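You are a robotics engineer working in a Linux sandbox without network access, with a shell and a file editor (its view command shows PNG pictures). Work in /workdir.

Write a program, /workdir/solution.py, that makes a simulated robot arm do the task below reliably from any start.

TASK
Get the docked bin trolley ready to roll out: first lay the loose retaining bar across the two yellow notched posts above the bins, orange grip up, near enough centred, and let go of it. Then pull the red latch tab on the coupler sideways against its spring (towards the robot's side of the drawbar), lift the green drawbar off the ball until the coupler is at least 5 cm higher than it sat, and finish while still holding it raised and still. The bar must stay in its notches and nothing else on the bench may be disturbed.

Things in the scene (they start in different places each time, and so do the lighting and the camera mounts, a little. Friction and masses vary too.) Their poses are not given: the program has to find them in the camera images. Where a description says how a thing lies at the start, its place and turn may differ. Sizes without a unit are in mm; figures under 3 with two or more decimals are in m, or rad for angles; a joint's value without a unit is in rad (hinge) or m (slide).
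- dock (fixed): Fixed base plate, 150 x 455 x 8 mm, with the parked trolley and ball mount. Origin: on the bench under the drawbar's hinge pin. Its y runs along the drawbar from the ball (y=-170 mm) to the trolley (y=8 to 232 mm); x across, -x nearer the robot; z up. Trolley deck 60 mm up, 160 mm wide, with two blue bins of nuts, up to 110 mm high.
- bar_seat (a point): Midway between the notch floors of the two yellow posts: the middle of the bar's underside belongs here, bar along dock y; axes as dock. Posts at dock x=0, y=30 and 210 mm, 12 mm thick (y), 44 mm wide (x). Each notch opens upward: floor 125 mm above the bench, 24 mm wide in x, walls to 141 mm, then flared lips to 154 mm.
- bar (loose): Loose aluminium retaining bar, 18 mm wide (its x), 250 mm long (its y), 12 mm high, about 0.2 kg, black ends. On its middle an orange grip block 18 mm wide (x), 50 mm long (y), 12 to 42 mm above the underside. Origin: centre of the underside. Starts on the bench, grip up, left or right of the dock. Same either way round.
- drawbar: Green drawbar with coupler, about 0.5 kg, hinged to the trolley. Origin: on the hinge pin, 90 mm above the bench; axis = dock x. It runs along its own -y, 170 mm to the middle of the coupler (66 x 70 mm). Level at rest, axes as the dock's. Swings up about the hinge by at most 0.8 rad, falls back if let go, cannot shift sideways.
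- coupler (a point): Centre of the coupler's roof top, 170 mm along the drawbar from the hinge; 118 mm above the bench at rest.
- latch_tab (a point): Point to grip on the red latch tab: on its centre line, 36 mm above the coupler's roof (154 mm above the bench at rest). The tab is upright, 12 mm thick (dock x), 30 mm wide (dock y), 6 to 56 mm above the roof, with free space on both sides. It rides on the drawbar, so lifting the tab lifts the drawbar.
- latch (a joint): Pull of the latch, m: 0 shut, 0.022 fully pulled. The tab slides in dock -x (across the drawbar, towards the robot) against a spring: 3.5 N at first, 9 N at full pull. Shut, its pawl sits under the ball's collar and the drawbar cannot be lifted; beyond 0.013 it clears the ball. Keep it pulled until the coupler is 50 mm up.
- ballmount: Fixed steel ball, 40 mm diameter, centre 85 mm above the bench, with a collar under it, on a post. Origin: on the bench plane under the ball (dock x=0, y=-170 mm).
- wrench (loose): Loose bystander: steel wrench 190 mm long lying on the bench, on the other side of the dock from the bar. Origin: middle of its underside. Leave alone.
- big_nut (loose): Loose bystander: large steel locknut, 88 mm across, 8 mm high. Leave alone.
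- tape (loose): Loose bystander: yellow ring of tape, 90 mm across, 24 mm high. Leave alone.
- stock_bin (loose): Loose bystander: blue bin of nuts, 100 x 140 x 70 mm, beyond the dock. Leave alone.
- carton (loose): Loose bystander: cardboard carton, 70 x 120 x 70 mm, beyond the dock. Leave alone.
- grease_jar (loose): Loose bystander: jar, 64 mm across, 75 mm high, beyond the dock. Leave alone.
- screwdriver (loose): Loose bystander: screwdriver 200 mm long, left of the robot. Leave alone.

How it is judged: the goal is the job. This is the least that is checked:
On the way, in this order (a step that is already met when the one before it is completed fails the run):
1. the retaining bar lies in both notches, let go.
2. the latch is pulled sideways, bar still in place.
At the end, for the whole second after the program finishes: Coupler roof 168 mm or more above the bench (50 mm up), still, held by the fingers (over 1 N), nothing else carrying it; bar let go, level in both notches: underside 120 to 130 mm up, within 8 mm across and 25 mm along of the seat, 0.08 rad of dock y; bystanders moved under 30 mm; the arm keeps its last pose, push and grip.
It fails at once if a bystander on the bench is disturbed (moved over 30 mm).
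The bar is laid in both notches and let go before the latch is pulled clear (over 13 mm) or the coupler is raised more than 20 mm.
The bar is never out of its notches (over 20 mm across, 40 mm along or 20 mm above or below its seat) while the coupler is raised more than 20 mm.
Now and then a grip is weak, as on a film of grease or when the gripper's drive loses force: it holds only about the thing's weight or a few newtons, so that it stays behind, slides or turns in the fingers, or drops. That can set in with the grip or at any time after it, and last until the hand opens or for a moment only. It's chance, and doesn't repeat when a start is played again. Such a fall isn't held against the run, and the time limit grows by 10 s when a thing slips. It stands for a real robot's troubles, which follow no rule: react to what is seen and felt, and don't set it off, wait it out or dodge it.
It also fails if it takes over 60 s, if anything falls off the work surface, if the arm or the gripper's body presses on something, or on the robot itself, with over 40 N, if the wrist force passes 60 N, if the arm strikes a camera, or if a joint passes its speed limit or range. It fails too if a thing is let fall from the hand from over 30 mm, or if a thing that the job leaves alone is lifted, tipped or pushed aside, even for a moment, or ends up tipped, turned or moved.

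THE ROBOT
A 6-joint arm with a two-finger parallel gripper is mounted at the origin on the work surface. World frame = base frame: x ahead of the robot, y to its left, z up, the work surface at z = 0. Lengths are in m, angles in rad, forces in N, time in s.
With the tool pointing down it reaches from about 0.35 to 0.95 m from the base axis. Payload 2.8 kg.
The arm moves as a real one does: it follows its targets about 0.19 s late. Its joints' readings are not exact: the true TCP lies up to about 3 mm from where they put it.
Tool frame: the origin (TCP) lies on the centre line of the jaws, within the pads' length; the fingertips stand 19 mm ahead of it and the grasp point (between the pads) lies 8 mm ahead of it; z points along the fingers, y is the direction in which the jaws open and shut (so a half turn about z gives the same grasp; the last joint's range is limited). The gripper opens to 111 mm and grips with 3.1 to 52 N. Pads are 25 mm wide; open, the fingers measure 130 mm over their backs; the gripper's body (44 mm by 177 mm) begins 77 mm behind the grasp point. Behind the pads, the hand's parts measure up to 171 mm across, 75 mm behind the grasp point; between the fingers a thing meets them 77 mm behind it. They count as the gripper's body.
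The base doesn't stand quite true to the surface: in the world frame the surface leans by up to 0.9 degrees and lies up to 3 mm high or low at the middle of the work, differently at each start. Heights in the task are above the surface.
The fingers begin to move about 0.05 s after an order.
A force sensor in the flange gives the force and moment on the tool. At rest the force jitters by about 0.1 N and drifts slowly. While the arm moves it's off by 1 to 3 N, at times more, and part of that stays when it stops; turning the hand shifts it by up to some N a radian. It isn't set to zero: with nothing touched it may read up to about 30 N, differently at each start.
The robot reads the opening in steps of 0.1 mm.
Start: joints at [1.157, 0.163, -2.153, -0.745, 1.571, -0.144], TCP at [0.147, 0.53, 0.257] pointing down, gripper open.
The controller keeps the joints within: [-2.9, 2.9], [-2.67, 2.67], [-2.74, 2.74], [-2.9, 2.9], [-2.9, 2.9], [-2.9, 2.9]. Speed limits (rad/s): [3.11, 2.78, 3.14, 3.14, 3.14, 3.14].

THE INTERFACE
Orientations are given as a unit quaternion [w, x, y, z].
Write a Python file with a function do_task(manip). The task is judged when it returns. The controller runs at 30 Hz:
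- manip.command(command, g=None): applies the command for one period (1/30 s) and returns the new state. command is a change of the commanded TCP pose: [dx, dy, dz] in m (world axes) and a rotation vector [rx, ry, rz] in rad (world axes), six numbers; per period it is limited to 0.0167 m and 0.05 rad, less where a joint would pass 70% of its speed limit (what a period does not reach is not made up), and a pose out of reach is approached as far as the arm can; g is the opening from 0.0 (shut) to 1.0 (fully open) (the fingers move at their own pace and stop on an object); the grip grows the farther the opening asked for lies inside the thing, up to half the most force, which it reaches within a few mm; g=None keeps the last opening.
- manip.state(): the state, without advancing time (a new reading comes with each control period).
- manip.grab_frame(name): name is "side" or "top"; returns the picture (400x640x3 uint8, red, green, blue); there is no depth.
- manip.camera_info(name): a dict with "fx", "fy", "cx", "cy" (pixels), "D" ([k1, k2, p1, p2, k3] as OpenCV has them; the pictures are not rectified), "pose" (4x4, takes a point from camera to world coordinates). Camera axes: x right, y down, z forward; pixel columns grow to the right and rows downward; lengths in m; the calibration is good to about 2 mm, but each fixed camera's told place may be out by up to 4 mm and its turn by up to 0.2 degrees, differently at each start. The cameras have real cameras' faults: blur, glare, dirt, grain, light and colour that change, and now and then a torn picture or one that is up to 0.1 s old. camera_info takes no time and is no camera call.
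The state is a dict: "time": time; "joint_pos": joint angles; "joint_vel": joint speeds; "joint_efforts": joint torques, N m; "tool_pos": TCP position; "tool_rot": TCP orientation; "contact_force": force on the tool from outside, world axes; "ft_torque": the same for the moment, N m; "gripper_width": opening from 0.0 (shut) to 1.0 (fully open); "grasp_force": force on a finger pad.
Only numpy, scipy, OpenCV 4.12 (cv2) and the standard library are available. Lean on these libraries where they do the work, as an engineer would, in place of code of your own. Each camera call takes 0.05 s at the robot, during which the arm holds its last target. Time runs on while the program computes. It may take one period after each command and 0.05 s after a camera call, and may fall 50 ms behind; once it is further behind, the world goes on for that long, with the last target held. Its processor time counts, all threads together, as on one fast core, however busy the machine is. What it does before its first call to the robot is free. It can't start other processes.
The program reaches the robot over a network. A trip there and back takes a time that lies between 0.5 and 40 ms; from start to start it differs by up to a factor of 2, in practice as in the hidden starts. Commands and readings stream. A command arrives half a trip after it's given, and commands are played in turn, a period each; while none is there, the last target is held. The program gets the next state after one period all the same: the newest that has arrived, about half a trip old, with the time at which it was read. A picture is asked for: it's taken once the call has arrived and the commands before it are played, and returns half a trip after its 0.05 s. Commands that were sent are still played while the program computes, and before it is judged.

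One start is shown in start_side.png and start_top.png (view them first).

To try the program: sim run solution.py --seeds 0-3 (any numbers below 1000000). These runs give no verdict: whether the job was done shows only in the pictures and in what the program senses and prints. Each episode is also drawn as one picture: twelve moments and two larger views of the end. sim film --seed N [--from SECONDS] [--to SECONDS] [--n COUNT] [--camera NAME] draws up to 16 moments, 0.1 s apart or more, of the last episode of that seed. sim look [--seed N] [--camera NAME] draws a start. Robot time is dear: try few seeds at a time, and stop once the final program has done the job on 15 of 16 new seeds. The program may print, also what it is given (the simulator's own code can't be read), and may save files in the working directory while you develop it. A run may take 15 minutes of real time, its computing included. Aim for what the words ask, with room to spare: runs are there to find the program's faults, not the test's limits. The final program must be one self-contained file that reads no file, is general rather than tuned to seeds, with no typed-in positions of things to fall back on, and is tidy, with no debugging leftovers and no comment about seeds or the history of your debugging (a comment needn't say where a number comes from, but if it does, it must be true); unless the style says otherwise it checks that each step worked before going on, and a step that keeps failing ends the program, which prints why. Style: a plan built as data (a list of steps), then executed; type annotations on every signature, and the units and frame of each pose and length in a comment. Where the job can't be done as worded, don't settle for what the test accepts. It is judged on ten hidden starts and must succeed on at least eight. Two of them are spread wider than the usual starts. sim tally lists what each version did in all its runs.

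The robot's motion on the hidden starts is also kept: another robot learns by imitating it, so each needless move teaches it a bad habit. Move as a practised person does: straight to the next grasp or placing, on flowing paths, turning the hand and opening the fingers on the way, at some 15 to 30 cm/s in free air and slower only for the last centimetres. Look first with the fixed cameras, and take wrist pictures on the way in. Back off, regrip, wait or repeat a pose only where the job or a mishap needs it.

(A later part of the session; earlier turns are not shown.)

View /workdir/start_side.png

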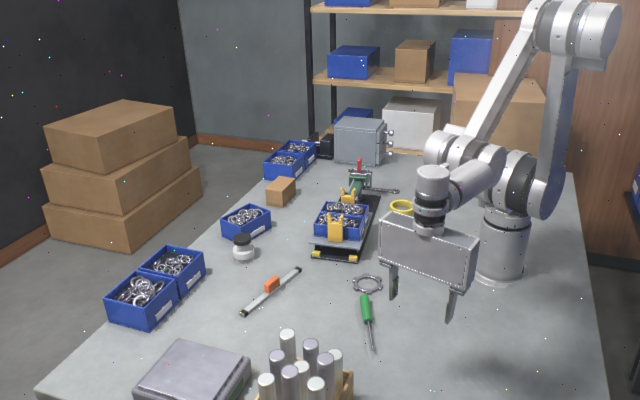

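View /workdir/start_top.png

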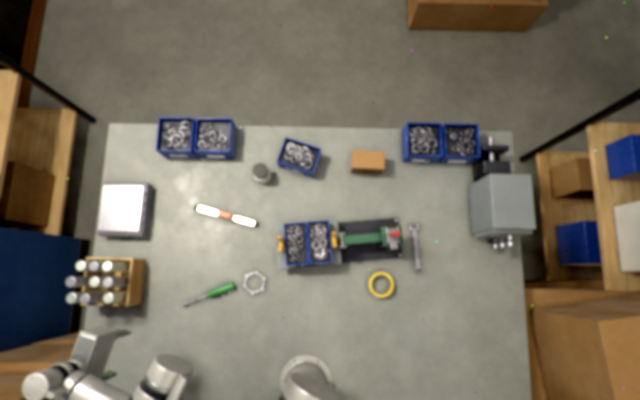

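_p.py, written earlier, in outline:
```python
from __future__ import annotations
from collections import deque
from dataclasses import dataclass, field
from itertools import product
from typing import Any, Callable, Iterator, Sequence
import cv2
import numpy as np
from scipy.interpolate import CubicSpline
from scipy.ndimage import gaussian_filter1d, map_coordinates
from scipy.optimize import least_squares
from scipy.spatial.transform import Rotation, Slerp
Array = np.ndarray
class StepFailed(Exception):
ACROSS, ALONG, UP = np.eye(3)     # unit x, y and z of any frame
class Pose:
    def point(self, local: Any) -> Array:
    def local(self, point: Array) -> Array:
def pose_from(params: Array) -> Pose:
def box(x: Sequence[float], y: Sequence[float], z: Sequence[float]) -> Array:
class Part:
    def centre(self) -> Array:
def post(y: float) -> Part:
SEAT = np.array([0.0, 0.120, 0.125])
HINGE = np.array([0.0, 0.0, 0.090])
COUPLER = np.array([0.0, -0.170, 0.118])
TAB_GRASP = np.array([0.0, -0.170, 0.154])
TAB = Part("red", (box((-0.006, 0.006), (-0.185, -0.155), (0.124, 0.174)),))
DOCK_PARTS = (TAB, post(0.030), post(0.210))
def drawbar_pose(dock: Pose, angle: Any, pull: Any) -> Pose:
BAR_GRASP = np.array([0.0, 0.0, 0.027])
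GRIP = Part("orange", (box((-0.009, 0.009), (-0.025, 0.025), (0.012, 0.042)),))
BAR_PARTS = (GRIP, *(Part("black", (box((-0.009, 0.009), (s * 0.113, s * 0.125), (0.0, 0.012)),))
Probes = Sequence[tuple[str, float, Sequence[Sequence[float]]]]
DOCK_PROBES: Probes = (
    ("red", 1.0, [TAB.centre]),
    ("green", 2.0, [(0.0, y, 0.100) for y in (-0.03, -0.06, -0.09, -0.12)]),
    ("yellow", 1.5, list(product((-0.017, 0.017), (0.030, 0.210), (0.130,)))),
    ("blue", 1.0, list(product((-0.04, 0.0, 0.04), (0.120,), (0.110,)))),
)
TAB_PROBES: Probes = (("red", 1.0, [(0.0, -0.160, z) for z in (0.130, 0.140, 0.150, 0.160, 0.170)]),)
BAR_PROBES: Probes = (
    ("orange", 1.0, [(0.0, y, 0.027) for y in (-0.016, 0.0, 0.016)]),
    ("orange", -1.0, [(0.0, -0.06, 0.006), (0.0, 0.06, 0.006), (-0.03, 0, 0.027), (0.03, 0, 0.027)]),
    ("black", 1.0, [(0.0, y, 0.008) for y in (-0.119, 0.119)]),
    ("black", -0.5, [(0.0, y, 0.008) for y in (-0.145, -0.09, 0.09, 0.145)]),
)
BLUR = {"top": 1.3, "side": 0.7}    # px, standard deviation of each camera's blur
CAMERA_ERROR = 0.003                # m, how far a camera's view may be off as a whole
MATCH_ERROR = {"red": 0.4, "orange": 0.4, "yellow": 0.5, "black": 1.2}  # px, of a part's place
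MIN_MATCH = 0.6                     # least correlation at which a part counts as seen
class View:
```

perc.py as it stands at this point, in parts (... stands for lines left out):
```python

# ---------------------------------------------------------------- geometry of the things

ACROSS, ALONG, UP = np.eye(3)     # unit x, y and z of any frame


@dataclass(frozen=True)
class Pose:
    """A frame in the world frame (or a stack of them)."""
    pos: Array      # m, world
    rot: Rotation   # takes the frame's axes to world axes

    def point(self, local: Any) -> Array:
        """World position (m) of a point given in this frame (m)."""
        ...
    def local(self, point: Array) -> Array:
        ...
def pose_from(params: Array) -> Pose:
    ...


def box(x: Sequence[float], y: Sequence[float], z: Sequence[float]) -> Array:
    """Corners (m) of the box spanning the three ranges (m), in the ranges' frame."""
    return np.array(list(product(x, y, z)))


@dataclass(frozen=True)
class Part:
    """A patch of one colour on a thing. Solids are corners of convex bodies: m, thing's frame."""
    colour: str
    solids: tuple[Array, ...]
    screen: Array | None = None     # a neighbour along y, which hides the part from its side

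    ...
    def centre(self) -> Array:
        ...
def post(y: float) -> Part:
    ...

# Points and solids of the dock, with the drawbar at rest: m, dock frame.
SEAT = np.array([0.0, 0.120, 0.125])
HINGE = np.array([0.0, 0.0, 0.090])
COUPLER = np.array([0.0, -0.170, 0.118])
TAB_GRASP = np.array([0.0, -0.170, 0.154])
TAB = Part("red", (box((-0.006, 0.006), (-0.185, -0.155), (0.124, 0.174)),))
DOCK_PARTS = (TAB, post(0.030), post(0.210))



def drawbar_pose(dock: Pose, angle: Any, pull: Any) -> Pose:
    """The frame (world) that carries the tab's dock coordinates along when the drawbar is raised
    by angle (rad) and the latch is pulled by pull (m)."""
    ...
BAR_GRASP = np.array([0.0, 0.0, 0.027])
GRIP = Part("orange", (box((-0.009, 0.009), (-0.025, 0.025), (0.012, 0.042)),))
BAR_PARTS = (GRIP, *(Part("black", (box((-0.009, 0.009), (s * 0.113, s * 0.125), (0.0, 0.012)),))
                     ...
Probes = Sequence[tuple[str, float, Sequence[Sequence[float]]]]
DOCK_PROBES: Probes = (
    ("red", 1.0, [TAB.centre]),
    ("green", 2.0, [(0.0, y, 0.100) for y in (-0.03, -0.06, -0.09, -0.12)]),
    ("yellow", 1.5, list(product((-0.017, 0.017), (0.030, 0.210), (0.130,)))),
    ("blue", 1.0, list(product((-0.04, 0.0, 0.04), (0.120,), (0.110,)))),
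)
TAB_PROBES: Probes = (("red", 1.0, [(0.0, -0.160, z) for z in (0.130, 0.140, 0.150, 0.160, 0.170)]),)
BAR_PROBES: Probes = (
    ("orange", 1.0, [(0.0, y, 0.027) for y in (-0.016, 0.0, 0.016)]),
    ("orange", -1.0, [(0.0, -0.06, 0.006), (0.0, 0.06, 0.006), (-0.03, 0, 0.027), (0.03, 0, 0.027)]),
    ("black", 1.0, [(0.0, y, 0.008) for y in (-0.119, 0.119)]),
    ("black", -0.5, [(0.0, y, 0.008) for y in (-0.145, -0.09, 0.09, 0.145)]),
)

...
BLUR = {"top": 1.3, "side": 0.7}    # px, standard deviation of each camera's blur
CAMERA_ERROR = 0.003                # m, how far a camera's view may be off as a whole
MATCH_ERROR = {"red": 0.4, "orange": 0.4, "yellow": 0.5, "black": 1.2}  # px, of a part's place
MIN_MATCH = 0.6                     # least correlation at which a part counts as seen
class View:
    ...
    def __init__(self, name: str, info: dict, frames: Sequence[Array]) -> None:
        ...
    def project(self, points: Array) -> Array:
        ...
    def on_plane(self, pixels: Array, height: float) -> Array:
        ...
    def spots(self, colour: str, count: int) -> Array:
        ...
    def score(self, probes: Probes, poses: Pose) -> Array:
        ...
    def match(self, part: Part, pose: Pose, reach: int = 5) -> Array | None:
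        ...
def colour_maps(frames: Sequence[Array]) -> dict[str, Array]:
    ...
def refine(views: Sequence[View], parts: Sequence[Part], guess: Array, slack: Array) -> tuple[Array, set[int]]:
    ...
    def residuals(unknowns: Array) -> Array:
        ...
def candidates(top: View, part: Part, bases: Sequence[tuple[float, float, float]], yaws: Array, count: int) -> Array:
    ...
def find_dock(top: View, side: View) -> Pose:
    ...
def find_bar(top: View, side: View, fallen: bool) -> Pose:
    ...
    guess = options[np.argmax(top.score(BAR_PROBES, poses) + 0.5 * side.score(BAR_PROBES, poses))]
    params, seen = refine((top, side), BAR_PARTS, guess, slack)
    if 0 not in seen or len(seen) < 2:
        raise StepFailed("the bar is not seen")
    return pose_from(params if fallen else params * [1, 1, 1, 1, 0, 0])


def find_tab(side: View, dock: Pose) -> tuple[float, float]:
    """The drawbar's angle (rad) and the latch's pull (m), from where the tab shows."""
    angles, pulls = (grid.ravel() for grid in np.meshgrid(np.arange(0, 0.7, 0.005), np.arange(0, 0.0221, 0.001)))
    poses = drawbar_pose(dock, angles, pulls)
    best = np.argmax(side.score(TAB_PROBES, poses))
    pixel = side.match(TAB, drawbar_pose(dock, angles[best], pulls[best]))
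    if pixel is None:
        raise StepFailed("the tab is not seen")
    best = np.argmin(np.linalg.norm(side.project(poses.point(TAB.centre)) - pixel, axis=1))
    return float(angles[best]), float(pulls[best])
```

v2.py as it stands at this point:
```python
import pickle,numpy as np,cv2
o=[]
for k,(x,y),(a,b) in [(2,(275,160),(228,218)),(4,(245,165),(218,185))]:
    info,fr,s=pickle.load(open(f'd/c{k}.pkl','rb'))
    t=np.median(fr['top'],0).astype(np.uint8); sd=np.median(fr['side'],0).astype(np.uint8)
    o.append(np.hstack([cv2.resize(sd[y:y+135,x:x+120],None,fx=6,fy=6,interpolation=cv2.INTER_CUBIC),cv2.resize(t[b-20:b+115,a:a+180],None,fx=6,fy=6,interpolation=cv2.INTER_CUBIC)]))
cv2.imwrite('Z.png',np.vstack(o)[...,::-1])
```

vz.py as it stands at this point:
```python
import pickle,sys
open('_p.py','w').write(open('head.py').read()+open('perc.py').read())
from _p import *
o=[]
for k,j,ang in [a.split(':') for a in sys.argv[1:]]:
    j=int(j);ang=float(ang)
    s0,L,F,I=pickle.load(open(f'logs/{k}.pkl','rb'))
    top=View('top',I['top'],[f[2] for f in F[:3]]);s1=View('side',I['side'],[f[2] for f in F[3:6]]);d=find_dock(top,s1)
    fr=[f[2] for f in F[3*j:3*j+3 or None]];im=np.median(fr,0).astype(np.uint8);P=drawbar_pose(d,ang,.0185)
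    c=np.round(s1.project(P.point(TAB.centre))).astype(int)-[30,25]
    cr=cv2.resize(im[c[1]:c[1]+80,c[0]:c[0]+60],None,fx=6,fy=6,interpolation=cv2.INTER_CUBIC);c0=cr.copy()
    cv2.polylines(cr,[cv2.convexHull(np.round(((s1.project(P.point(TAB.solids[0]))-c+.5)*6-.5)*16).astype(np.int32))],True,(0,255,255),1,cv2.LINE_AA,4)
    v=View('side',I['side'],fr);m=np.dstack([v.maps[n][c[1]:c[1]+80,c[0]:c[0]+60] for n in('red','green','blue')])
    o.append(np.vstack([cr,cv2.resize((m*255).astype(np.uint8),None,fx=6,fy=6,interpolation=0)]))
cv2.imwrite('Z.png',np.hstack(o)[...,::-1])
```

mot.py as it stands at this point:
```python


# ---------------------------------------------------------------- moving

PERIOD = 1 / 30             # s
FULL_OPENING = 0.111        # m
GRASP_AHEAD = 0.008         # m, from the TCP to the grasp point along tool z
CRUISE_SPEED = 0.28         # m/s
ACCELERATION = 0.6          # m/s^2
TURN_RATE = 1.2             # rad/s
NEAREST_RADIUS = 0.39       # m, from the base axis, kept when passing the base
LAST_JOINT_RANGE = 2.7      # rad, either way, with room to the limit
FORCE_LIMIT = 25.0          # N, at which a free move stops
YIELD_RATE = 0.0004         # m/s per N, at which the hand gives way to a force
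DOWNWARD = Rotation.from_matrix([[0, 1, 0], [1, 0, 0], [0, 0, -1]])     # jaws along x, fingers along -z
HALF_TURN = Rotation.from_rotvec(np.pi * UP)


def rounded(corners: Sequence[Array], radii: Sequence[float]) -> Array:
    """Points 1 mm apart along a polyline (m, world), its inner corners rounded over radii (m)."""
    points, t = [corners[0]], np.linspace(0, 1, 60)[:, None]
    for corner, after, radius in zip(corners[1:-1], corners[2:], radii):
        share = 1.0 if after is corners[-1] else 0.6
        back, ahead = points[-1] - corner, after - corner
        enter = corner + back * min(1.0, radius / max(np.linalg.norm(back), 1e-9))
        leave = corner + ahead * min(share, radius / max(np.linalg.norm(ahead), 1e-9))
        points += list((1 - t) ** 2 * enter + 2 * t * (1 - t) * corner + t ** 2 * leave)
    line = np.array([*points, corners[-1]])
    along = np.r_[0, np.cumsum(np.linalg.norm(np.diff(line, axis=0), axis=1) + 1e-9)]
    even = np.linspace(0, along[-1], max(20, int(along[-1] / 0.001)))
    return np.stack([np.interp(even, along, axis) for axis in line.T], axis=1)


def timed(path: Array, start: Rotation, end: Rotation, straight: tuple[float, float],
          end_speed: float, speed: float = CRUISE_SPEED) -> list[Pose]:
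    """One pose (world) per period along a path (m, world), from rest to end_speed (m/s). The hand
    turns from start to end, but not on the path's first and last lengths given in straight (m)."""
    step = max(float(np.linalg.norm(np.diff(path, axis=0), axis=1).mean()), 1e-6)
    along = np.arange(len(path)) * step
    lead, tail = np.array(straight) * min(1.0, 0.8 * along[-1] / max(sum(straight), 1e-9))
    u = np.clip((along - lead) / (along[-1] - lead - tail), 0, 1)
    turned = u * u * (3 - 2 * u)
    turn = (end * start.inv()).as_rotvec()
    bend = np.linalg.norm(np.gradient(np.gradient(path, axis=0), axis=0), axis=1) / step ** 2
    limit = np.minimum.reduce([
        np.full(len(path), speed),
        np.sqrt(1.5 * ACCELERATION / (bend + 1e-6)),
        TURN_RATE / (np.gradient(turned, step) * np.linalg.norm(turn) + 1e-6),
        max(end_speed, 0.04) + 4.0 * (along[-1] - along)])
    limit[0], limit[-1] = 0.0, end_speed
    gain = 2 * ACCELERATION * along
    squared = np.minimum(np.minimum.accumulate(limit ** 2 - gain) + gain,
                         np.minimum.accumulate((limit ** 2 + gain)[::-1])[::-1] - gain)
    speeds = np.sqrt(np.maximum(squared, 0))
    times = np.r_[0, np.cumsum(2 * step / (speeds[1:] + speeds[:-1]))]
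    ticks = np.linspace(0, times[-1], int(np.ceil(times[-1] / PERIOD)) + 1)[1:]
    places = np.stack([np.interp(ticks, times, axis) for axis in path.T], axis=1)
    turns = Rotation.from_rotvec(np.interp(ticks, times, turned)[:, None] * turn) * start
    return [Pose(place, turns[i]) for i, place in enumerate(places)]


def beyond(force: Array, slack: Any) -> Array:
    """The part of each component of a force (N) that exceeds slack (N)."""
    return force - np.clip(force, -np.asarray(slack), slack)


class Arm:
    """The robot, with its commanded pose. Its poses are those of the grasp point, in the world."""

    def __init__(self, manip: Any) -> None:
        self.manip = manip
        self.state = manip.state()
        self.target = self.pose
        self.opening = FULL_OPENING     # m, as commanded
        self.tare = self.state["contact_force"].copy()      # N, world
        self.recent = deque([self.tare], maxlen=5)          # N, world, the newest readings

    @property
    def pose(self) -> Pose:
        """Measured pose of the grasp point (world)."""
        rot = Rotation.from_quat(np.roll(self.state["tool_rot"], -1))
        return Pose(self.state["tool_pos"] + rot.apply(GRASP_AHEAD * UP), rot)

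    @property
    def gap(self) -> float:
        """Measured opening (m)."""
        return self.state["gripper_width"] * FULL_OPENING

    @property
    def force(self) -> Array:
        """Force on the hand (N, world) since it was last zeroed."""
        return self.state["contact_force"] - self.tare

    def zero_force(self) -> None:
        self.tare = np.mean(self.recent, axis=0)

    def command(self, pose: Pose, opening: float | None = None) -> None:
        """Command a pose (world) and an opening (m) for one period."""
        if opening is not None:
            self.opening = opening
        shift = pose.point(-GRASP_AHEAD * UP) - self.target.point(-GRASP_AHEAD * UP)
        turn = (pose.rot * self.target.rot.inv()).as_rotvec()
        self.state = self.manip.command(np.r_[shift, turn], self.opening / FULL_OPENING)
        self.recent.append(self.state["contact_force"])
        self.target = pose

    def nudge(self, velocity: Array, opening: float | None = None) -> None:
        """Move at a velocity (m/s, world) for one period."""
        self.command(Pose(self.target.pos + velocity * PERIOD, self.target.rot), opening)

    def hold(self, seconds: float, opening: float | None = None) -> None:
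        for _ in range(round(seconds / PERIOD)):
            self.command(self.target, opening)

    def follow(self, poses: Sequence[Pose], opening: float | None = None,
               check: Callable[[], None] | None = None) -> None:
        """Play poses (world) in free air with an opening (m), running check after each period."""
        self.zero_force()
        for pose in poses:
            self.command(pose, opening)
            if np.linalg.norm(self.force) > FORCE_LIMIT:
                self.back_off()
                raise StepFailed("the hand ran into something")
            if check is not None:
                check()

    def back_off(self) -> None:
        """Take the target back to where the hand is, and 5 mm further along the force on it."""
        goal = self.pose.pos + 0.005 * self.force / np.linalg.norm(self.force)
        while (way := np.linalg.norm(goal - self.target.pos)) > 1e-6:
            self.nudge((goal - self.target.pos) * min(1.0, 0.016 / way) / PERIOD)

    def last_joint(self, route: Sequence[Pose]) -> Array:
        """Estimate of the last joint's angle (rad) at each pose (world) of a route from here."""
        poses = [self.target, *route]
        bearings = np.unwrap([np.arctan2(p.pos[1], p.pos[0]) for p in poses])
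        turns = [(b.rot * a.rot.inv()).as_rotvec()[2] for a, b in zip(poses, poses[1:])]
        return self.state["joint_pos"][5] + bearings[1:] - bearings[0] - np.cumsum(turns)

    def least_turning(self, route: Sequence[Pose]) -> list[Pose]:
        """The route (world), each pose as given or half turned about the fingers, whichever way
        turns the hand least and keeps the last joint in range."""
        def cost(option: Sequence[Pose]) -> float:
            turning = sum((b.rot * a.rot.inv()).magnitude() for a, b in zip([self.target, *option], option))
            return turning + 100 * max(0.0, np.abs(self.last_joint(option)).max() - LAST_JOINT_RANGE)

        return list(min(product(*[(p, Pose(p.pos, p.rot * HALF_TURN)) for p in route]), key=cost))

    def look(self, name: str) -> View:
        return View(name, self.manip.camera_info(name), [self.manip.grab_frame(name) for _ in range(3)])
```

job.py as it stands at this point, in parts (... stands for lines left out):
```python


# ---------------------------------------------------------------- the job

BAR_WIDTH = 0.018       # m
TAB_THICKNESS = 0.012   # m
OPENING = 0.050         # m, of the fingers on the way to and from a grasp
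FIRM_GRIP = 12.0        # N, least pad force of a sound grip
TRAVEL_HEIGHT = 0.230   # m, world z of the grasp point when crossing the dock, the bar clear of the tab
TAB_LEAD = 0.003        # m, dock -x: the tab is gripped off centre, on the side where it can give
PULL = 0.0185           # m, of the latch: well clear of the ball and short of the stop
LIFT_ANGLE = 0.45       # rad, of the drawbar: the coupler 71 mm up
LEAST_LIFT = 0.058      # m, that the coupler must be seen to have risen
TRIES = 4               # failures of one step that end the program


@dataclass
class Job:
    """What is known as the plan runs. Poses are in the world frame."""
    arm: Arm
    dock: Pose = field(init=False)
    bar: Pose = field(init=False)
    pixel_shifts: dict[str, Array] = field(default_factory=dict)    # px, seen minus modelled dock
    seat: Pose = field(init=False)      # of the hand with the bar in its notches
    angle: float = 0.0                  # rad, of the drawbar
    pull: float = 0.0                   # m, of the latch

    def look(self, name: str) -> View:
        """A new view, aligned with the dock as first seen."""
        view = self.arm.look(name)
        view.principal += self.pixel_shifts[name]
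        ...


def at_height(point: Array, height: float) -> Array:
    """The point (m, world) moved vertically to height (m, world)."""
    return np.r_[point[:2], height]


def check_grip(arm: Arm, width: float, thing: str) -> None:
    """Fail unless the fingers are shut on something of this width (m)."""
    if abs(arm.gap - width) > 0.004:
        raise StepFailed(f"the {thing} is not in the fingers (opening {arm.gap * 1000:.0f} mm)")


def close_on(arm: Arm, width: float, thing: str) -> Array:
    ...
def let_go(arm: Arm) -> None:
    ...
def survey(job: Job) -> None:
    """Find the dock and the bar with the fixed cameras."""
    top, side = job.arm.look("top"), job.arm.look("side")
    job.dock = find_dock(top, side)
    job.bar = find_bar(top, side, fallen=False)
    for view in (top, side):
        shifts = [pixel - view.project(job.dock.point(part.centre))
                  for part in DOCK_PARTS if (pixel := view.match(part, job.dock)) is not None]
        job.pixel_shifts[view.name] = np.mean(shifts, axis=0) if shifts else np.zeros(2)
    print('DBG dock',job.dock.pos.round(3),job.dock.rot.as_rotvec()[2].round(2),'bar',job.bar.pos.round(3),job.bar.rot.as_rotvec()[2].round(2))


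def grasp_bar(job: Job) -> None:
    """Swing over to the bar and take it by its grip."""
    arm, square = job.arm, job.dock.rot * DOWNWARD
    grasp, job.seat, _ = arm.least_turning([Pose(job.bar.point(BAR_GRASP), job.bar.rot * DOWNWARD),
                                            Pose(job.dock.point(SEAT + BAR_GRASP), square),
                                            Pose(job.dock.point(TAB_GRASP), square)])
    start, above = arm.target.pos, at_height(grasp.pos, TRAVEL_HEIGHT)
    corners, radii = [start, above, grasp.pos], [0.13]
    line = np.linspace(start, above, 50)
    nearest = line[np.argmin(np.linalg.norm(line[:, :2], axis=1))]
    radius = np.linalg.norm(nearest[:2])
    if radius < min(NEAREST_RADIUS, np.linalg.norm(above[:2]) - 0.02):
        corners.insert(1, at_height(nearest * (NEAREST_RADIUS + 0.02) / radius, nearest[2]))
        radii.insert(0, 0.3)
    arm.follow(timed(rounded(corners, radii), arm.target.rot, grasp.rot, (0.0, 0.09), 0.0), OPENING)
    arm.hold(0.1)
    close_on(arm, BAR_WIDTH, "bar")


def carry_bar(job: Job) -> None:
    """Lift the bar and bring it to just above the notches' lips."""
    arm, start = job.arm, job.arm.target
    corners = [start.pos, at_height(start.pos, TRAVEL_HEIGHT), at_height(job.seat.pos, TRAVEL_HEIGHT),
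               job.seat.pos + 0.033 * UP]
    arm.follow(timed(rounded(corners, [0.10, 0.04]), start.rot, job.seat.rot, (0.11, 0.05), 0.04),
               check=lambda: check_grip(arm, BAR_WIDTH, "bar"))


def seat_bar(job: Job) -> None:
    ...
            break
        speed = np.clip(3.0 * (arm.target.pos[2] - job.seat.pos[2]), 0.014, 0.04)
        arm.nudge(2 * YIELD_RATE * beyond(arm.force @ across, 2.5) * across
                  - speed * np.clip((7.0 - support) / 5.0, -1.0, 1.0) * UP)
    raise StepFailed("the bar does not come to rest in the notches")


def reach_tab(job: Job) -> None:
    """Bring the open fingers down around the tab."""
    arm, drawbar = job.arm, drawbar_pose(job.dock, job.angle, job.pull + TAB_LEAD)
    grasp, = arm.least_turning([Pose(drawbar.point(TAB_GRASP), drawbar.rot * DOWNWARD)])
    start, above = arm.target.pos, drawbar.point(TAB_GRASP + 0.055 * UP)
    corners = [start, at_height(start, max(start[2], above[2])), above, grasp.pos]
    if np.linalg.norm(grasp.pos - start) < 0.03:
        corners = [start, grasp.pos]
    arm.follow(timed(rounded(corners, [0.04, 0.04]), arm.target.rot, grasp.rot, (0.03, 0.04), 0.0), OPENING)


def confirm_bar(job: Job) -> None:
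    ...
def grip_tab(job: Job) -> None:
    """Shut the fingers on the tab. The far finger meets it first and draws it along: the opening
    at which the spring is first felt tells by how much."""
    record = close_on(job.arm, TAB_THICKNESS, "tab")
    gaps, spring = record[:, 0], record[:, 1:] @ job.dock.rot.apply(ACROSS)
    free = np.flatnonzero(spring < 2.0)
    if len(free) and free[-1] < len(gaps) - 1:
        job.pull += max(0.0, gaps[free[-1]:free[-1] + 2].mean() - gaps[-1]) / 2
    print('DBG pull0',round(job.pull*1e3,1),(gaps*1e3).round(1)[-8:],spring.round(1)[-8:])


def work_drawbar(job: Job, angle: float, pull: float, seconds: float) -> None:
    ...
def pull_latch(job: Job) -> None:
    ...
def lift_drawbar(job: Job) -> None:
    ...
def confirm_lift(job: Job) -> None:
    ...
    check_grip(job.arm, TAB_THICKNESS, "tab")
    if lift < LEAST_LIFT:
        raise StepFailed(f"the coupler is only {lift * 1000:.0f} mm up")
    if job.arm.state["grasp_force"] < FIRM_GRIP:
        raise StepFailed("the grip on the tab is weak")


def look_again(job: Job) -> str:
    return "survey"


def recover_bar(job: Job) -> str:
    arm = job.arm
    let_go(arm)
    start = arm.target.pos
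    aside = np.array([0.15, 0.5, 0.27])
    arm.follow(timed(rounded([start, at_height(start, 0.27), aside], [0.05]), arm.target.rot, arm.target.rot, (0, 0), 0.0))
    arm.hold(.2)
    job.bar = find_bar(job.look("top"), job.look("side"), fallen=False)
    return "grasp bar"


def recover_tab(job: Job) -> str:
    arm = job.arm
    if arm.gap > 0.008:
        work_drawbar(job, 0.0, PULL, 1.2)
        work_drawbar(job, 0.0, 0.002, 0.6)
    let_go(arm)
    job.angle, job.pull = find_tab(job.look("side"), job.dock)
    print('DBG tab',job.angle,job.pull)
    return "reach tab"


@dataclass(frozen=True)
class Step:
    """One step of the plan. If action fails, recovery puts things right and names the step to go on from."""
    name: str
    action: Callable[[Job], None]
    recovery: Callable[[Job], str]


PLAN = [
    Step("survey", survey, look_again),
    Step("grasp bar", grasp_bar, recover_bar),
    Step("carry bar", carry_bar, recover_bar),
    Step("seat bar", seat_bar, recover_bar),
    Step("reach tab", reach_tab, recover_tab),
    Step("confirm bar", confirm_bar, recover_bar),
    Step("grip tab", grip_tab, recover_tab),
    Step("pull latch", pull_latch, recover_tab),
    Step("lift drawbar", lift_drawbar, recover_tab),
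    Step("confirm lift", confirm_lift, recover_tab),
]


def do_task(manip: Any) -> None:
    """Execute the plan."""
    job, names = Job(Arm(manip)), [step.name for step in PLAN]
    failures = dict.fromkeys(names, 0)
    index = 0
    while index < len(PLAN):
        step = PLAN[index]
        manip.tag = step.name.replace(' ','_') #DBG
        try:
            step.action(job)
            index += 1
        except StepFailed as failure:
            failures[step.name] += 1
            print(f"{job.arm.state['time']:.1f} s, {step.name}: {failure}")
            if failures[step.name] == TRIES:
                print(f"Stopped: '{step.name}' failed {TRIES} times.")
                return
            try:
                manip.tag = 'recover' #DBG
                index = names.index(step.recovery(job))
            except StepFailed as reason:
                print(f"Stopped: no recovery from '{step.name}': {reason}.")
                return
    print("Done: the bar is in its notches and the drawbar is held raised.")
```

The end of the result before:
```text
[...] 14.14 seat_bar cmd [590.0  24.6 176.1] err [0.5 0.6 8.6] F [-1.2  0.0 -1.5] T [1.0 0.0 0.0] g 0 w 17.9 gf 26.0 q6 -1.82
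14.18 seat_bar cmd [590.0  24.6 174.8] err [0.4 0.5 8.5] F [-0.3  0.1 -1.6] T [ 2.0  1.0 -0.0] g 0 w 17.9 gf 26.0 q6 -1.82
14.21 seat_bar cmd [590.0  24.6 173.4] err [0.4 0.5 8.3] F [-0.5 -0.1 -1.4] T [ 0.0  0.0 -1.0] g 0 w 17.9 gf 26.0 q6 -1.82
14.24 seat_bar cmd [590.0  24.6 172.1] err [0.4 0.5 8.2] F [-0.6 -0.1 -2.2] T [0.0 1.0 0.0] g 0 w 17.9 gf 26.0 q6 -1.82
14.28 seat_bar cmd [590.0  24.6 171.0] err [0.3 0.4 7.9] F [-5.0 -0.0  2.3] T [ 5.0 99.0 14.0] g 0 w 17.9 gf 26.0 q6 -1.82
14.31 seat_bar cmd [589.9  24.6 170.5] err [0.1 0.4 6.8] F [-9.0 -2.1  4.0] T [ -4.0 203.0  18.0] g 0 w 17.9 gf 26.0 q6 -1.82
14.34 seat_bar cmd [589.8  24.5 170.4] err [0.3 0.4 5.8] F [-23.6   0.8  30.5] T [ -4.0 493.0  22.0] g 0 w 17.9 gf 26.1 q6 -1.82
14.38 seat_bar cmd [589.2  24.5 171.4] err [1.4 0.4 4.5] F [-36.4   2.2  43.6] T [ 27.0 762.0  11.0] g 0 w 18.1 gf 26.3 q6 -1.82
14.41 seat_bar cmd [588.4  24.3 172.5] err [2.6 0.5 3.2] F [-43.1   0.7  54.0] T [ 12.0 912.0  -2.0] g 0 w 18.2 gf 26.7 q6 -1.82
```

```bash
cd /workdir; python3 - <<'E'
s=open('perc.py').read()
s=s.replace('''DOCK_PARTS = ''','''GREEN_FRONT = Part("green", (box((-0.033, 0.033), (-0.139, -0.135), (0.106, 0.118)),    # the roof's edge
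                             box((-0.015, 0.015), (-0.135, -0.110), (0.079, 0.101))))   # the drawbar
DOCK_PARTS = ''')
a=s.index("TAB_PROBES: Probes");b=s.index("BAR_PROBES: Probes")
s=s[:a]+'''COUPLER_PROBES: Probes = (
    ("green", 1.0, [(x, -0.135, z) for x in (-0.026, -0.020, 0.020, 0.026) for z in (0.110, 0.115)]),
    ("green", 1.0, [(0.0, y, 0.101) for y in (-0.125, -0.105, -0.085)]),
    ("green", -1.0, [(x, -0.150, 0.124) for x in (-0.026, -0.013, 0.0)]),
)
'''+s[b:]
s=s[:s.index("def find_tab(")]+'''def find_drawbar(side: View, dock: Pose) -> float:
    """The angle (rad) by which the drawbar is raised."""
    angles = np.arange(-0.05, 0.8, 0.005)
    poses = drawbar_pose(dock, angles, 0.0)
    score = side.score(COUPLER_PROBES, poses)
    if score.max() < 0.15:
        raise StepFailed("the coupler is not seen")
    near = score > 0.9 * score.max()
    print('DBG',score.max().round(2),angles[near].round(2)[[0,-1]],angles[score>.7*score.max()].round(2)[[0,-1]])
    return float(angles[near].mean())
'''
open('perc.py','w').write(s)
E
cat > tg.py <<'E'
import pickle
open('_p.py','w').write(open('head.py').read()+open('perc.py').read())
from _p import *
def al(v,d):
    v.sh=np.mean([m-v.project(d.point(p.centre)) for p in DOCK_PARTS if (m:=v.match(p,d)) is not None],0);return v.sh
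def go(v,d):
    a=find_drawbar(v,d);m=v.match(GREEN_FRONT,drawbar_pose(d,a,0.));A=np.arange(-.1,.8,.005)
    print(round(a,3),None if m is None else A[np.argmin(np.linalg.norm(v.project(drawbar_pose(d,A,0.).point(GREEN_FRONT.centre))-m,axis=1))].round(3))
for k in range(8):
    info,fr,s=pickle.load(open(f'd/c{k}.pkl','rb'))
    top,side=[View(n,info[n],fr[n][:3]) for n in('top','side')];d=find_dock(top,side);side.principal+=al(side,d);go(side,d)
for k in('4871','8269'):
    s0,L,F,I=pickle.load(open(f'logs/{k}.pkl','rb'))
    top=View('top',I['top'],[f[2] for f in F[:3]]);s1=View('side',I['side'],[f[2] for f in F[3:6]]);d=find_dock(top,s1);sh=al(s1,d);print(k)
    for j in range(6,min(len(F),21),3):
        v=View('side',I['side'],[f[2] for f in F[j:j+3]]);v.principal+=sh;go(v,d)
E
python3 tg.py
```

```text
DBG 0.8 [0.01 0.08] [-0.01  0.11]
0.047 0.045
DBG 0.74 [-0.01  0.05] [-0.04  0.09]
0.022 0.03
DBG 0.75 [-0.01  0.07] [-0.02  0.11]
0.032 0.03
DBG 0.9 [-0.    0.08] [-0.02  0.13]
0.04 0.03
DBG 0.91 [-0.01  0.05] [-0.03  0.1 ]
0.022 0.03
DBG 0.78 [0.   0.06] [-0.02  0.1 ]
0.032 0.025
DBG 0.88 [0.01 0.08] [-0.01  0.12]
0.045 0.035
DBG 0.74 [-0.01  0.07] [-0.03  0.12]
0.032 0.025
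4871
DBG 0.69 [-0.01  0.05] [-0.03  0.11]
0.022 0.03
DBG 0.67 [0.45 0.55] [0.41 0.64]
0.5 0.51
DBG 0.69 [-0.01  0.05] [-0.03  0.1 ]
0.02 0.03
DBG 0.68 [-0.01  0.05] [-0.03  0.1 ]
0.022 0.03
DBG 0.69 [-0.01  0.05] [-0.03  0.1 ]
0.02 0.03
8269
DBG 0.8 [-0.01  0.06] [-0.02  0.12]
0.027 0.02
DBG 0.65 [0.46 0.67] [0.42 0.8 ]
0.565 0.52
```

```bash
cd /workdir; for v in "-0.147, -0.137), (0.106, 0.118|-0.137, -0.110), (0.079, 0.101" "-0.146, -0.139), (0.107, 0.118|-0.139, -0.115), (0.079, 0.104" "-0.150, -0.137), (0.108, 0.118|-0.137, -0.100), (0.079, 0.103"; do python3 - "$v" <<'E'
import sys,re
a,b=sys.argv[1].split('|')
s=open('perc.py').read()
s=re.sub(r'GREEN_FRONT = .*\n.*\n',f'''GREEN_FRONT = Part("green", (box((-0.033, 0.033), ({a})),    # the roof's edge
                             box((-0.015, 0.015), ({b}))))   # the drawbar
''',s);open('perc.py','w').write(s)
E
python3 tg.py | grep -v DBG | awk '{printf "%s ",$NF}'; echo; done
```

```text
0.025 0.01 0.005 0.01 0.01 0.0 0.015 0.005 4871 0.005 0.455 0.005 0.005 0.005 8269 0.0 0.455 
0.02 0.005 0.005 0.005 0.005 -0.005 0.01 0.0 4871 0.005 0.455 0.0 0.0 0.0 8269 -0.005 0.455 
0.01 -0.005 -0.005 -0.005 -0.005 -0.01 0.005 0.0 4871 -0.005 0.43 -0.01 -0.01 -0.01 8269 -0.005 0.425
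```

```bash
cd /workdir; python3 - <<'E'
import re
s=open('perc.py').read()
s=re.sub(r'GREEN_FRONT = .*\n.*\n','''GREEN_FRONT = Part("green", (box((-0.033, 0.033), (-0.147, -0.137), (0.106, 0.118)),    # the roof's edge
                             box((-0.015, 0.015), (-0.137, -0.110), (0.079, 0.101))))   # the drawbar
''',s)
s=s.replace('''[(x, -0.135, z) for x in (-0.026, -0.020, 0.020, 0.026) for z in (0.110, 0.115)]''','''[(x, -0.140, z) for x in (-0.026, -0.020, 0.020, 0.026) for z in (0.111, 0.117)]''')
s=s.replace('''[(x, -0.150, 0.124) for x''','''[(x, -0.155, 0.126) for x''')
s=s[:s.index("    score = side.score(COUPLER")]+'''    guess = angles[np.argmax(side.score(COUPLER_PROBES, poses))]
    pixel = side.match(GREEN_FRONT, drawbar_pose(dock, guess, 0.0), reach=7)
    if pixel is None:
        raise StepFailed("the coupler is not seen")
    misses = np.linalg.norm(side.project(poses.point(GREEN_FRONT.centre)) - pixel, axis=1)
    return max(0.0, float(angles[np.argmin(misses)]))
'''
open('perc.py','w').write(s)

s=open('mot.py').read()
a=s.index("    def back_off");b=s.index("    def last_joint")
s=s[:a]+'''    def back_off(self, distance: float = 0.005) -> None:
        """Take the target at once to where the hand is, and distance (m) on along the force on it."""
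        self.jump(self.pose.pos + distance * self.force / np.linalg.norm(self.force))

    def jump(self, goal: Array) -> None:
        """Set the target to a nearby point (m, world) as fast as the controller takes it."""
        while (way := np.linalg.norm(goal - self.target.pos)) > 1e-6:
            self.nudge((goal - self.target.pos) * min(1.0, 0.012 / way) / PERIOD)

'''+s[b:]
s=s.replace("max(end_speed, 0.04) + 4.0","(end_speed or 0.04) + 4.0").replace("PERIOD = 1 / 30             # s\n","PERIOD = 1 / 30             # s\nLAG = 6                     # periods by which the arm follows its target\n")
open('mot.py','w').write(s)

s=open('job.py').read()
def rep(a,b,new):
    global s
    i=s.index(a);j=s.index(b,i+1);s=s[:i]+new+s[j:]
s=s.replace("FIRM_GRIP = 12.0 ","FIRM_GRIP = 18.0 ").replace("PULL = 0.0185 ","PULL = 0.018  ").replace("TAB_LEAD = 0.003","TAB_LEAD = 0.008")
s=s.replace("LIFT_ANGLE = 0.45       # rad, of the drawbar: the coupler 71 mm up","LIFT_ANGLE = 0.46       # rad, of the drawbar: the coupler 73 mm up")
s=s.replace("TAB_LEAD =","CREEP_SPEED = 0.014     # m/s, at which the stiff arm can touch things gently\nTAB_LEAD =")
s=s.replace('''    seat: Pose =''','''    pick: Pose = field(init=False)      # of the hand where it took the bar
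    seat: Pose =''').replace('''    angle: float = 0.0 ''','''    slipped: bool = False               # the bar may have slid down in the fingers
    hold: Array = field(init=False)     # m, where the grasp point holds the tab, in drawbar_pose's frame
    angle: float = 0.0 ''')
s=s.replace("grasp, job.seat, _ = arm","job.pick, job.seat, _ = arm").replace("""                                            Pose(job.dock""","""                                               Pose(job.dock""")
rep("    start, above = arm.target.pos, at_height(grasp","def reach_tab",'''    start, above = arm.target.pos, at_height(job.pick.pos, TRAVEL_HEIGHT)
    corners, radii = [start, above, job.pick.pos], [0.13]
    line = np.linspace(start, above, 50)
    nearest = line[np.argmin(np.linalg.norm(line[:, :2], axis=1))]
    radius = np.linalg.norm(nearest[:2])
    if radius < min(NEAREST_RADIUS, np.linalg.norm(above[:2]) - 0.02):
        corners.insert(1, at_height(nearest * (NEAREST_RADIUS + 0.02) / radius, nearest[2]))
        radii.insert(0, 0.3)
    arm.follow(timed(rounded(corners, radii), arm.target.rot, job.pick.rot, (0.0, 0.09), 0.0), OPENING)
    arm.hold(0.1)


def grip_bar(job: Job) -> None:
    close_on(job.arm, BAR_WIDTH, "bar")
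    job.slipped = False


def near_pick(job: Job) -> bool:
    """Whether the hand is still over the place where it took the bar."""
    return bool(np.linalg.norm((job.arm.target.pos - job.pick.pos)[:2]) < 0.04)


def carry_bar(job: Job) -> None:
    """Lift the bar and bring it to the notches' lips. If the grip weakens once the bar is under
    way, the notches are the nearest place to set it down."""
    arm, start = job.arm, job.arm.target
    corners = [start.pos, at_height(start.pos, TRAVEL_HEIGHT), at_height(job.seat.pos, TRAVEL_HEIGHT),
               job.seat.pos + 0.027 * UP]
    poses = timed(rounded(corners, [0.10, 0.04]), start.rot, job.seat.rot, (0.11, 0.05), CREEP_SPEED)
    for _ in arm.following(poses):
        check_grip(arm, BAR_WIDTH, "bar")
        job.slipped |= arm.state["grasp_force"] < FIRM_GRIP
        if job.slipped and near_pick(job):
            raise StepFailed("the grip on the bar has weakened")
        if job.slipped and np.linalg.norm(arm.target.pos - job.seat.pos) < 0.05:
            return


def set_down(job: Job, rest: Pose) -> None:
    """Lower the bar towards the hand pose (world) at which it should rest, stepping aside from
    whatever pushes it sideways, until it is carried; then let go."""
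    arm, across = job.arm, job.dock.rot.apply(ACROSS)
    arm.zero_force()
    pressed = 0.0       # s
    for _ in range(round(6.0 / PERIOD)):
        check_grip(arm, BAR_WIDTH, "bar")
        push, support, height = arm.force @ across, arm.force[2], arm.pose.pos[2] - rest.pos[2]
        if abs(push) > max(3.0, 0.5 * support) and height > 0.006:
            print('DBG side',round(height*1e3,1),arm.force.round(1))
            arm.jump(at_height(arm.target.pos, arm.pose.pos[2]) + np.sign(push) * 0.003 * across)
            arm.hold(LAG * PERIOD)
            continue
        pressed = pressed + PERIOD if support > 4.0 else 0.0
        if pressed > (0.0 if height < 0.009 else 0.6):
            print('DBG seat',(job.dock.rot.inv().apply(arm.pose.pos-rest.pos)*1e3).round(1),arm.force.round(1))
            arm.jump(at_height(arm.target.pos, arm.pose.pos[2] - 0.0005))
            let_go(arm)
            return
        if height < -0.015:
            break
        arm.nudge(-CREEP_SPEED * np.clip((7.0 - support) / 5.0, -2.0, 1.0) * UP)
    raise StepFailed("the bar finds no support")


def seat_bar(job: Job) -> None:
    set_down(job, job.seat)


''')
s=s.replace("def grasp_bar","def reach_bar").replace("Swing over to the bar and take it by its grip.","Swing over to the bar and bring the open fingers down around its grip.")
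rep("    if np.linalg.norm(grasp.pos - start) < 0.03","    arm.follow",'''    if (np.abs(drawbar.local(start) - TAB_GRASP) < (0.012, 0.05, 0.08)).all():
        corners = [start, grasp.pos]
''')
rep("    print('DBG pull0'","def look_again",'''    job.hold = drawbar_pose(job.dock, job.angle, job.pull).local(job.arm.pose.pos)
    print('DBG pull0',round(job.pull*1e3,1),'xerr',round((job.hold[0])*1e3,1),(job.hold*1e3).round(1),(gaps*1e3).round(1)[-8:],spring.round(1)[-8:])


def felt_pull(job: Job) -> float:
    """The latch's pull (m), from where the hand that holds the tab is measured to be."""
    return float(job.hold[0] - job.dock.local(job.arm.pose.pos)[0])


def working_drawbar(job: Job, angle: float, pull: float, seconds: float, settle: float) -> Iterator[Array]:
    """Take the held tab smoothly to a drawbar angle (rad) and a latch pull (m), then stay there for
    settle (s). The hand makes up for its joints' friction in the pull and gives way to forces beyond
    those of the spring and the weight. Yields the force (N, drawbar's axes) after each period."""
    arm = job.arm
    first_angle, first_pull = job.angle, job.pull
    frame = drawbar_pose(job.dock, first_angle, first_pull)
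    held, turned = frame.local(arm.target.pos), frame.rot.inv() * arm.target.rot
    due = deque([first_pull] * LAG, maxlen=LAG)     # m, the pulls asked for in the last periods
    force = frame.rot.inv().apply(arm.force)
    for tick in range(round((seconds + settle) / PERIOD)):
        u = min(1.0, (tick + 1) * PERIOD / seconds)
        share = u * u * (3 - 2 * u)
        job.angle = first_angle + share * (angle - first_angle)
        job.pull = first_pull + share * (pull - first_pull)
        excess = beyond(force - (6.0, 0.0, -2.0), (7.0, 3.0, 4.0))
        held = held + PERIOD * YIELD_RATE * excess
        if excess[0] <= 0:
            held = held + PERIOD * 2.0 * (felt_pull(job) - due[0]) * ACROSS
        due.append(job.pull)
        frame = drawbar_pose(job.dock, job.angle, job.pull)
        arm.command(Pose(frame.point(held), frame.rot * turned))
        check_grip(arm, TAB_THICKNESS, "tab")
        force = frame.rot.inv().apply(arm.force)
        if np.linalg.norm(force) > 40.0:
            arm.back_off(0.0)
            raise StepFailed("the drawbar is jammed")
        yield force


def check_firm(arm: Arm) -> None:
    if arm.state["grasp_force"] < FIRM_GRIP:
        raise StepFailed("the grip on the tab has weakened")


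def pull_latch(job: Job) -> None:
    """Draw the tab towards the robot until the pawl is clear of the ball."""
    for force in working_drawbar(job, job.angle, PULL, 0.7, 1.5):
        check_firm(job.arm)
        if felt_pull(job) > PULL - 0.002 or force[0] > 18.0:
            print('DBG drawn',round(felt_pull(job),4),force.round(1))
            return
    raise StepFailed("the latch does not come clear")


def lift_drawbar(job: Job) -> None:
    """Swing the drawbar up about its hinge, the latch kept pulled, and come to rest."""
    for force in working_drawbar(job, LIFT_ANGLE, PULL, 1.1, 0.3):
        check_firm(job.arm)
        if force[2] < -22.0:
            job.arm.back_off(0.0)
            raise StepFailed("the drawbar is still caught on the ball")


def confirm_lift(job: Job) -> None:
    """See that the coupler is up, and feel that the tab is still firmly held."""
    angle = find_drawbar(job.look("side"), job.dock)
    lift = drawbar_pose(job.dock, angle, 0.0).point(COUPLER)[2] - job.dock.point(COUPLER)[2]
    job.arm.hold(PERIOD)
    print('DBG lift',round(lift*1e3),round(felt_pull(job),4),job.arm.force.round(1))
    check_grip(job.arm, TAB_THICKNESS, "tab")
    check_firm(job.arm)
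    if lift < LEAST_LIFT:
        raise StepFailed(f"the coupler is only {lift * 1000:.0f} mm up")


''')
rep("def recover_bar","@dataclass(frozen=True)\nclass Step",'''def recover_bar(job: Job) -> str:
    """Set a badly held bar back down and grip it anew; if it is out of the hand, find it again."""
    arm = job.arm
    if not holds(arm, BAR_WIDTH):
        return refind_bar(job)
    if not near_pick(job):
        return "carry bar"
    lifted = arm.target.pos[2] - job.pick.pos[2]
    if lifted > 0.03:
        corners = [arm.target.pos, at_height(job.pick.pos, arm.target.pos[2]), job.pick.pos + 0.02 * UP]
        arm.follow(timed(rounded(corners, [0.04]), arm.target.rot, job.pick.rot, (0.0, 0.0), CREEP_SPEED))
    if lifted > 0.004:
        set_down(job, job.pick)
    else:
        let_go(arm)
    return "grip bar"


def refind_bar(job: Job) -> str:
    """Take the open hand up and out of the top camera's way, and look where the bar lies."""
    arm = job.arm
    let_go(arm)
    camera_y = arm.manip.camera_info("top")["pose"][1, 3]
    for aside in (0.33, 0.55):      # m, from the top camera along world y
        start = arm.target.pos
        offset = start[1] - camera_y
        goal = np.array([start[0], camera_y + np.copysign(max(aside, abs(offset)), offset), TRAVEL_HEIGHT + 0.03])
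        goal[:2] *= min(1.0, 0.75 / np.linalg.norm(goal[:2]))
        arm.follow(timed(rounded([start, at_height(start, goal[2]), goal], [0.04]),
                         arm.target.rot, arm.target.rot, (0.0, 0.0), 0.0))
        arm.hold(LAG * PERIOD)
        try:
            job.bar = find_bar(job.look("top"), job.look("side"), fallen=True)
        except StepFailed:
            continue
        print('DBG refound',job.bar.pos.round(3),job.bar.rot.as_euler('ZXY').round(2),'dock',job.dock.local(job.bar.pos).round(3))
        seated = (np.abs(job.dock.local(job.bar.pos) - SEAT) < (0.006, 0.015, 0.008)).all()
        axes = (job.dock.rot.inv() * job.bar.rot).as_matrix()
        return "reach tab" if seated and abs(axes[1, 1]) > 0.997 and axes[2, 2] > 0.95 else "reach bar"
    raise StepFailed("the bar is not seen")


def recover_tab(job: Job) -> str:
    """Lower the drawbar if it is still held, let go, and see where it is."""
    arm = job.arm
    if holds(arm, TAB_THICKNESS):
        try:
            lower_drawbar(job)
        except StepFailed as failure:
            print(f"While lowering the drawbar: {failure}")
    let_go(arm)
    job.angle, job.pull = find_drawbar(job.look("side"), job.dock), 0.0
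    print('DBG tab',job.angle,job.pull)
    if job.angle < 0.04:
        job.angle = 0.0
    return "reach tab"


def lower_drawbar(job: Job) -> None:
    """Put the held drawbar back on the ball and ease the latch shut."""
    if job.angle > 0.0:
        job.arm.hold(3 * PERIOD)
        job.angle = find_drawbar(job.look("side"), job.dock)
        for force in working_drawbar(job, 0.0, job.pull, 0.3 + 2.5 * job.angle, 0.1):
            if force[2] > 8.0:
                job.arm.back_off(0.0)
                break
    for _ in working_drawbar(job, job.angle, min(job.pull, TAB_LEAD), 0.4, 0.0):
        pass


''')
s=s.replace('''def check_grip(''','''def holds(arm: Arm, width: float) -> bool:
    """Whether the fingers are shut on something of this width (m)."""
    return arm.opening == 0.0 and abs(arm.gap - width) < 0.004


def check_grip(''').replace("    if abs(arm.gap - width) > 0.004:","    if not holds(arm, width):")
s=s.replace('''    Step("grasp bar", grasp_bar, recover_bar),''','''    Step("reach bar", reach_bar, refind_bar),
    Step("grip bar", grip_bar, recover_bar),''').replace("confirm_bar, recover_bar","confirm_bar, refind_bar")
s=s.replace("    print('DBG dock'","""    for vs in((top,),(side,)):
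        q,_=refine(vs,DOCK_PARTS,np.r_[job.dock.pos,job.dock.rot.as_rotvec()[2],0,0],np.array([0.05, 0.05, 0.0001, 0.2, 0.0001, 0.0001]));print('DBG',vs[0].name,(job.dock.local(pose_from(q).point(TAB.centre))-TAB.centre).round(4)*1e3,(job.dock.local(pose_from(q).point(SEAT))-SEAT).round(4)*1e3)
    print('DBG dock'""")
open('job.py','w').write(s)
s=open('mot.py').read()
a=s.index("    def follow(");b=s.index("    def back_off")
s=s[:a]+'''    def following(self, poses: Sequence[Pose], opening: float | None = None) -> Iterator[None]:
        """Play poses (world) in free air with an opening (m), yielding after each period."""
        self.zero_force()
        for pose in poses:
            self.command(pose, opening)
            if np.linalg.norm(self.force) > FORCE_LIMIT:
                self.back_off()
                raise StepFailed("the hand ran into something")
            yield

    def follow(self, poses: Sequence[Pose], opening: float | None = None) -> None:
        """Play poses (world) in free air to their end, with an opening (m)."""
        for _ in self.following(poses, opening):
            pass

'''+s[b:]
open('mot.py','w').write(s)
E
python3 tg.py | awk '{printf "%s ",$1}'; cat head.py perc.py mot.py job.py log.py > dev.py; sim run dev.py --seeds 0,2,3,4 | grep -v picture
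```

```text
0.025 0.01 0.01 0.01 0.01 0.0 0.015 0.005 4871 0.005 0.455 0.005 0.005 0.005 8269 0.0 0.455 seed 0: ran (17.72 s, 0.31 s of it while the program computed)
  peaks (forces smoothed over 0.04 s; joint_speed as a share of its limit): {'wrist_N': 26.61, 'joint_speed': 0.36}
  printed:
    log 4871
    DBG top [2.6 0.1 0. ] [2.8 0.1 0. ]
    DBG side [-3.  -1.7 -0. ] [-2.5 -1.7 -0. ]
    DBG dock [0.457 0.032 0.   ] -0.08 bar [ 0.368 -0.319 -0.001] 2.25
    DBG side 19.0 [-5.  -2.1  7.3]
    DBG seat [-2.6  0.6  4.8] [-1.9  0.2  4.5]
    DBG bar px [-0.6  0. ]
    DBG pull0 5.8 xerr -1.3 [  -1.3 -169.4  155.7] [29.7 25.6 21.5 17.4 13.4 11.9 11.9 11.9] [0.3 0.3 2.7 4.3 4.7 4.5 4.3 4.3]
    DBG drawn 0.0163 [ 8.4 -2.6 -4.5]
    DBG lift 74 0.0183 [ 6.7 -7.1 -1.6]
    Done: the bar is in its notches and the drawbar is held raised.
    t 16.4083
seed 2: ran (16.37 s, 0.13 s of it while the program computed)
  peaks (forces smoothed over 0.04 s; joint_speed as a share of its limit): {'wrist_N': 50.11, 'joint_speed': 0.22}
  printed:
    log 4720
    DBG top [-1.6 -2.6  0. ] [-1.9 -2.6  0. ]
    DBG side [ 0.4  5.3 -0. ] [-0.4  5.3 -0. ]
    DBG dock [ 0.461 -0.115 -0.001] -0.21 bar [0.533 0.369 0.   ] 2.88
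    DBG side 23.4 [-8.5  1.3 10. ]
    DBG side 19.4 [-13.2   2.   13.8]
    DBG seat [-5.9  0.2 -0.8] [-5.  -0.1  7.3]
    DBG bar px [-0.5 -0.9]
    DBG pull0 0.0 xerr -7.8 [  -7.8 -169.7  155.3] [28.7 24.6 20.5 16.4 12.2 11.9 11.9 11.9] [ 0.2  0.4  0.2  0.1 -1.3 -6.9 -8.3 -7.2]
    DBG drawn 0.0167 [ 7.9 -4.7 -1. ]
    DBG lift 76 0.0178 [ 7.7 -1.1 -7.5]
    Done: the bar is in its notches and the drawbar is held raised.
    t 15.075
seed 3: ran (16.0 s, 0.53 s of it while the program computed)
  peaks (forces smoothed over 0.04 s; joint_speed as a share of its limit): {'wrist_N': 31.49, 'joint_speed': 0.24}
  printed:
    log 2555
    DBG top [0.5 0.1 0. ] [-0.2  0.1  0. ]
    DBG side [-1.3  2.   0. ] [-2.2  2.   0. ]
    DBG dock [ 0.609 -0.094  0.   ] 0.16 bar [0.569 0.321 0.   ] 3.02
    DBG side 18.0 [-8.5 -1.5  8.7]
    DBG seat [-2.6  0.3  0.3] [-2.1 -0.3  7.6]
    DBG bar px [-0.8 -0.2]
    DBG pull0 5.3 xerr -1.7 [  -1.7 -169.9  155.7] [28.7 24.6 20.5 16.4 12.3 12.  12.  12. ] [0.5 0.7 5.2 4.9 5.5 4.7 4.3 4.2]
    DBG drawn 0.0161 [ 7.8 -3.  11.2]
    DBG lift 73 0.0179 [ 7.3  0.3 -1.5]
    Done: the bar is in its notches and the drawbar is held raised.
    t 14.7
seed 4: ran (17.71 s, 0.21 s of it while the program computed)
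  peaks (forces smoothed over 0.04 s; joint_speed as a share of its limit): {'wrist_N': 27.75, 'joint_speed': 0.42}
  printed:
    log 9639
    DBG top [-1.5 -0.8  0. ] [-1.1 -0.8  0. ]
    DBG side [ 1.7  0.1 -0. ] [ 1.4  0.1 -0. ]
    DBG dock [ 0.446 -0.038  0.   ] -0.02 bar [ 0.515 -0.396 -0.   ] 1.11
    DBG seat [0.3 0.3 0.9] [-1.   0.6  4.5]
    DBG bar px [-0.8 -0.1]
    DBG pull0 7.3 xerr 0.5 [   0.5 -169.5  155.9] [28.7 24.6 20.5 16.4 12.3 11.9 11.9 11.9] [0.5 5.1 5.4 5.7 6.  5.4 5.3 5.4]
    DBG drawn 0.0163 [ 8.4 -3.9 -2.6]
    DBG lift 73 0.0178 [ 7.5 -5.2 -3. ]
    Done: the bar is in its notches and the drawbar is held raised.
    t 16.4083
4 run
```

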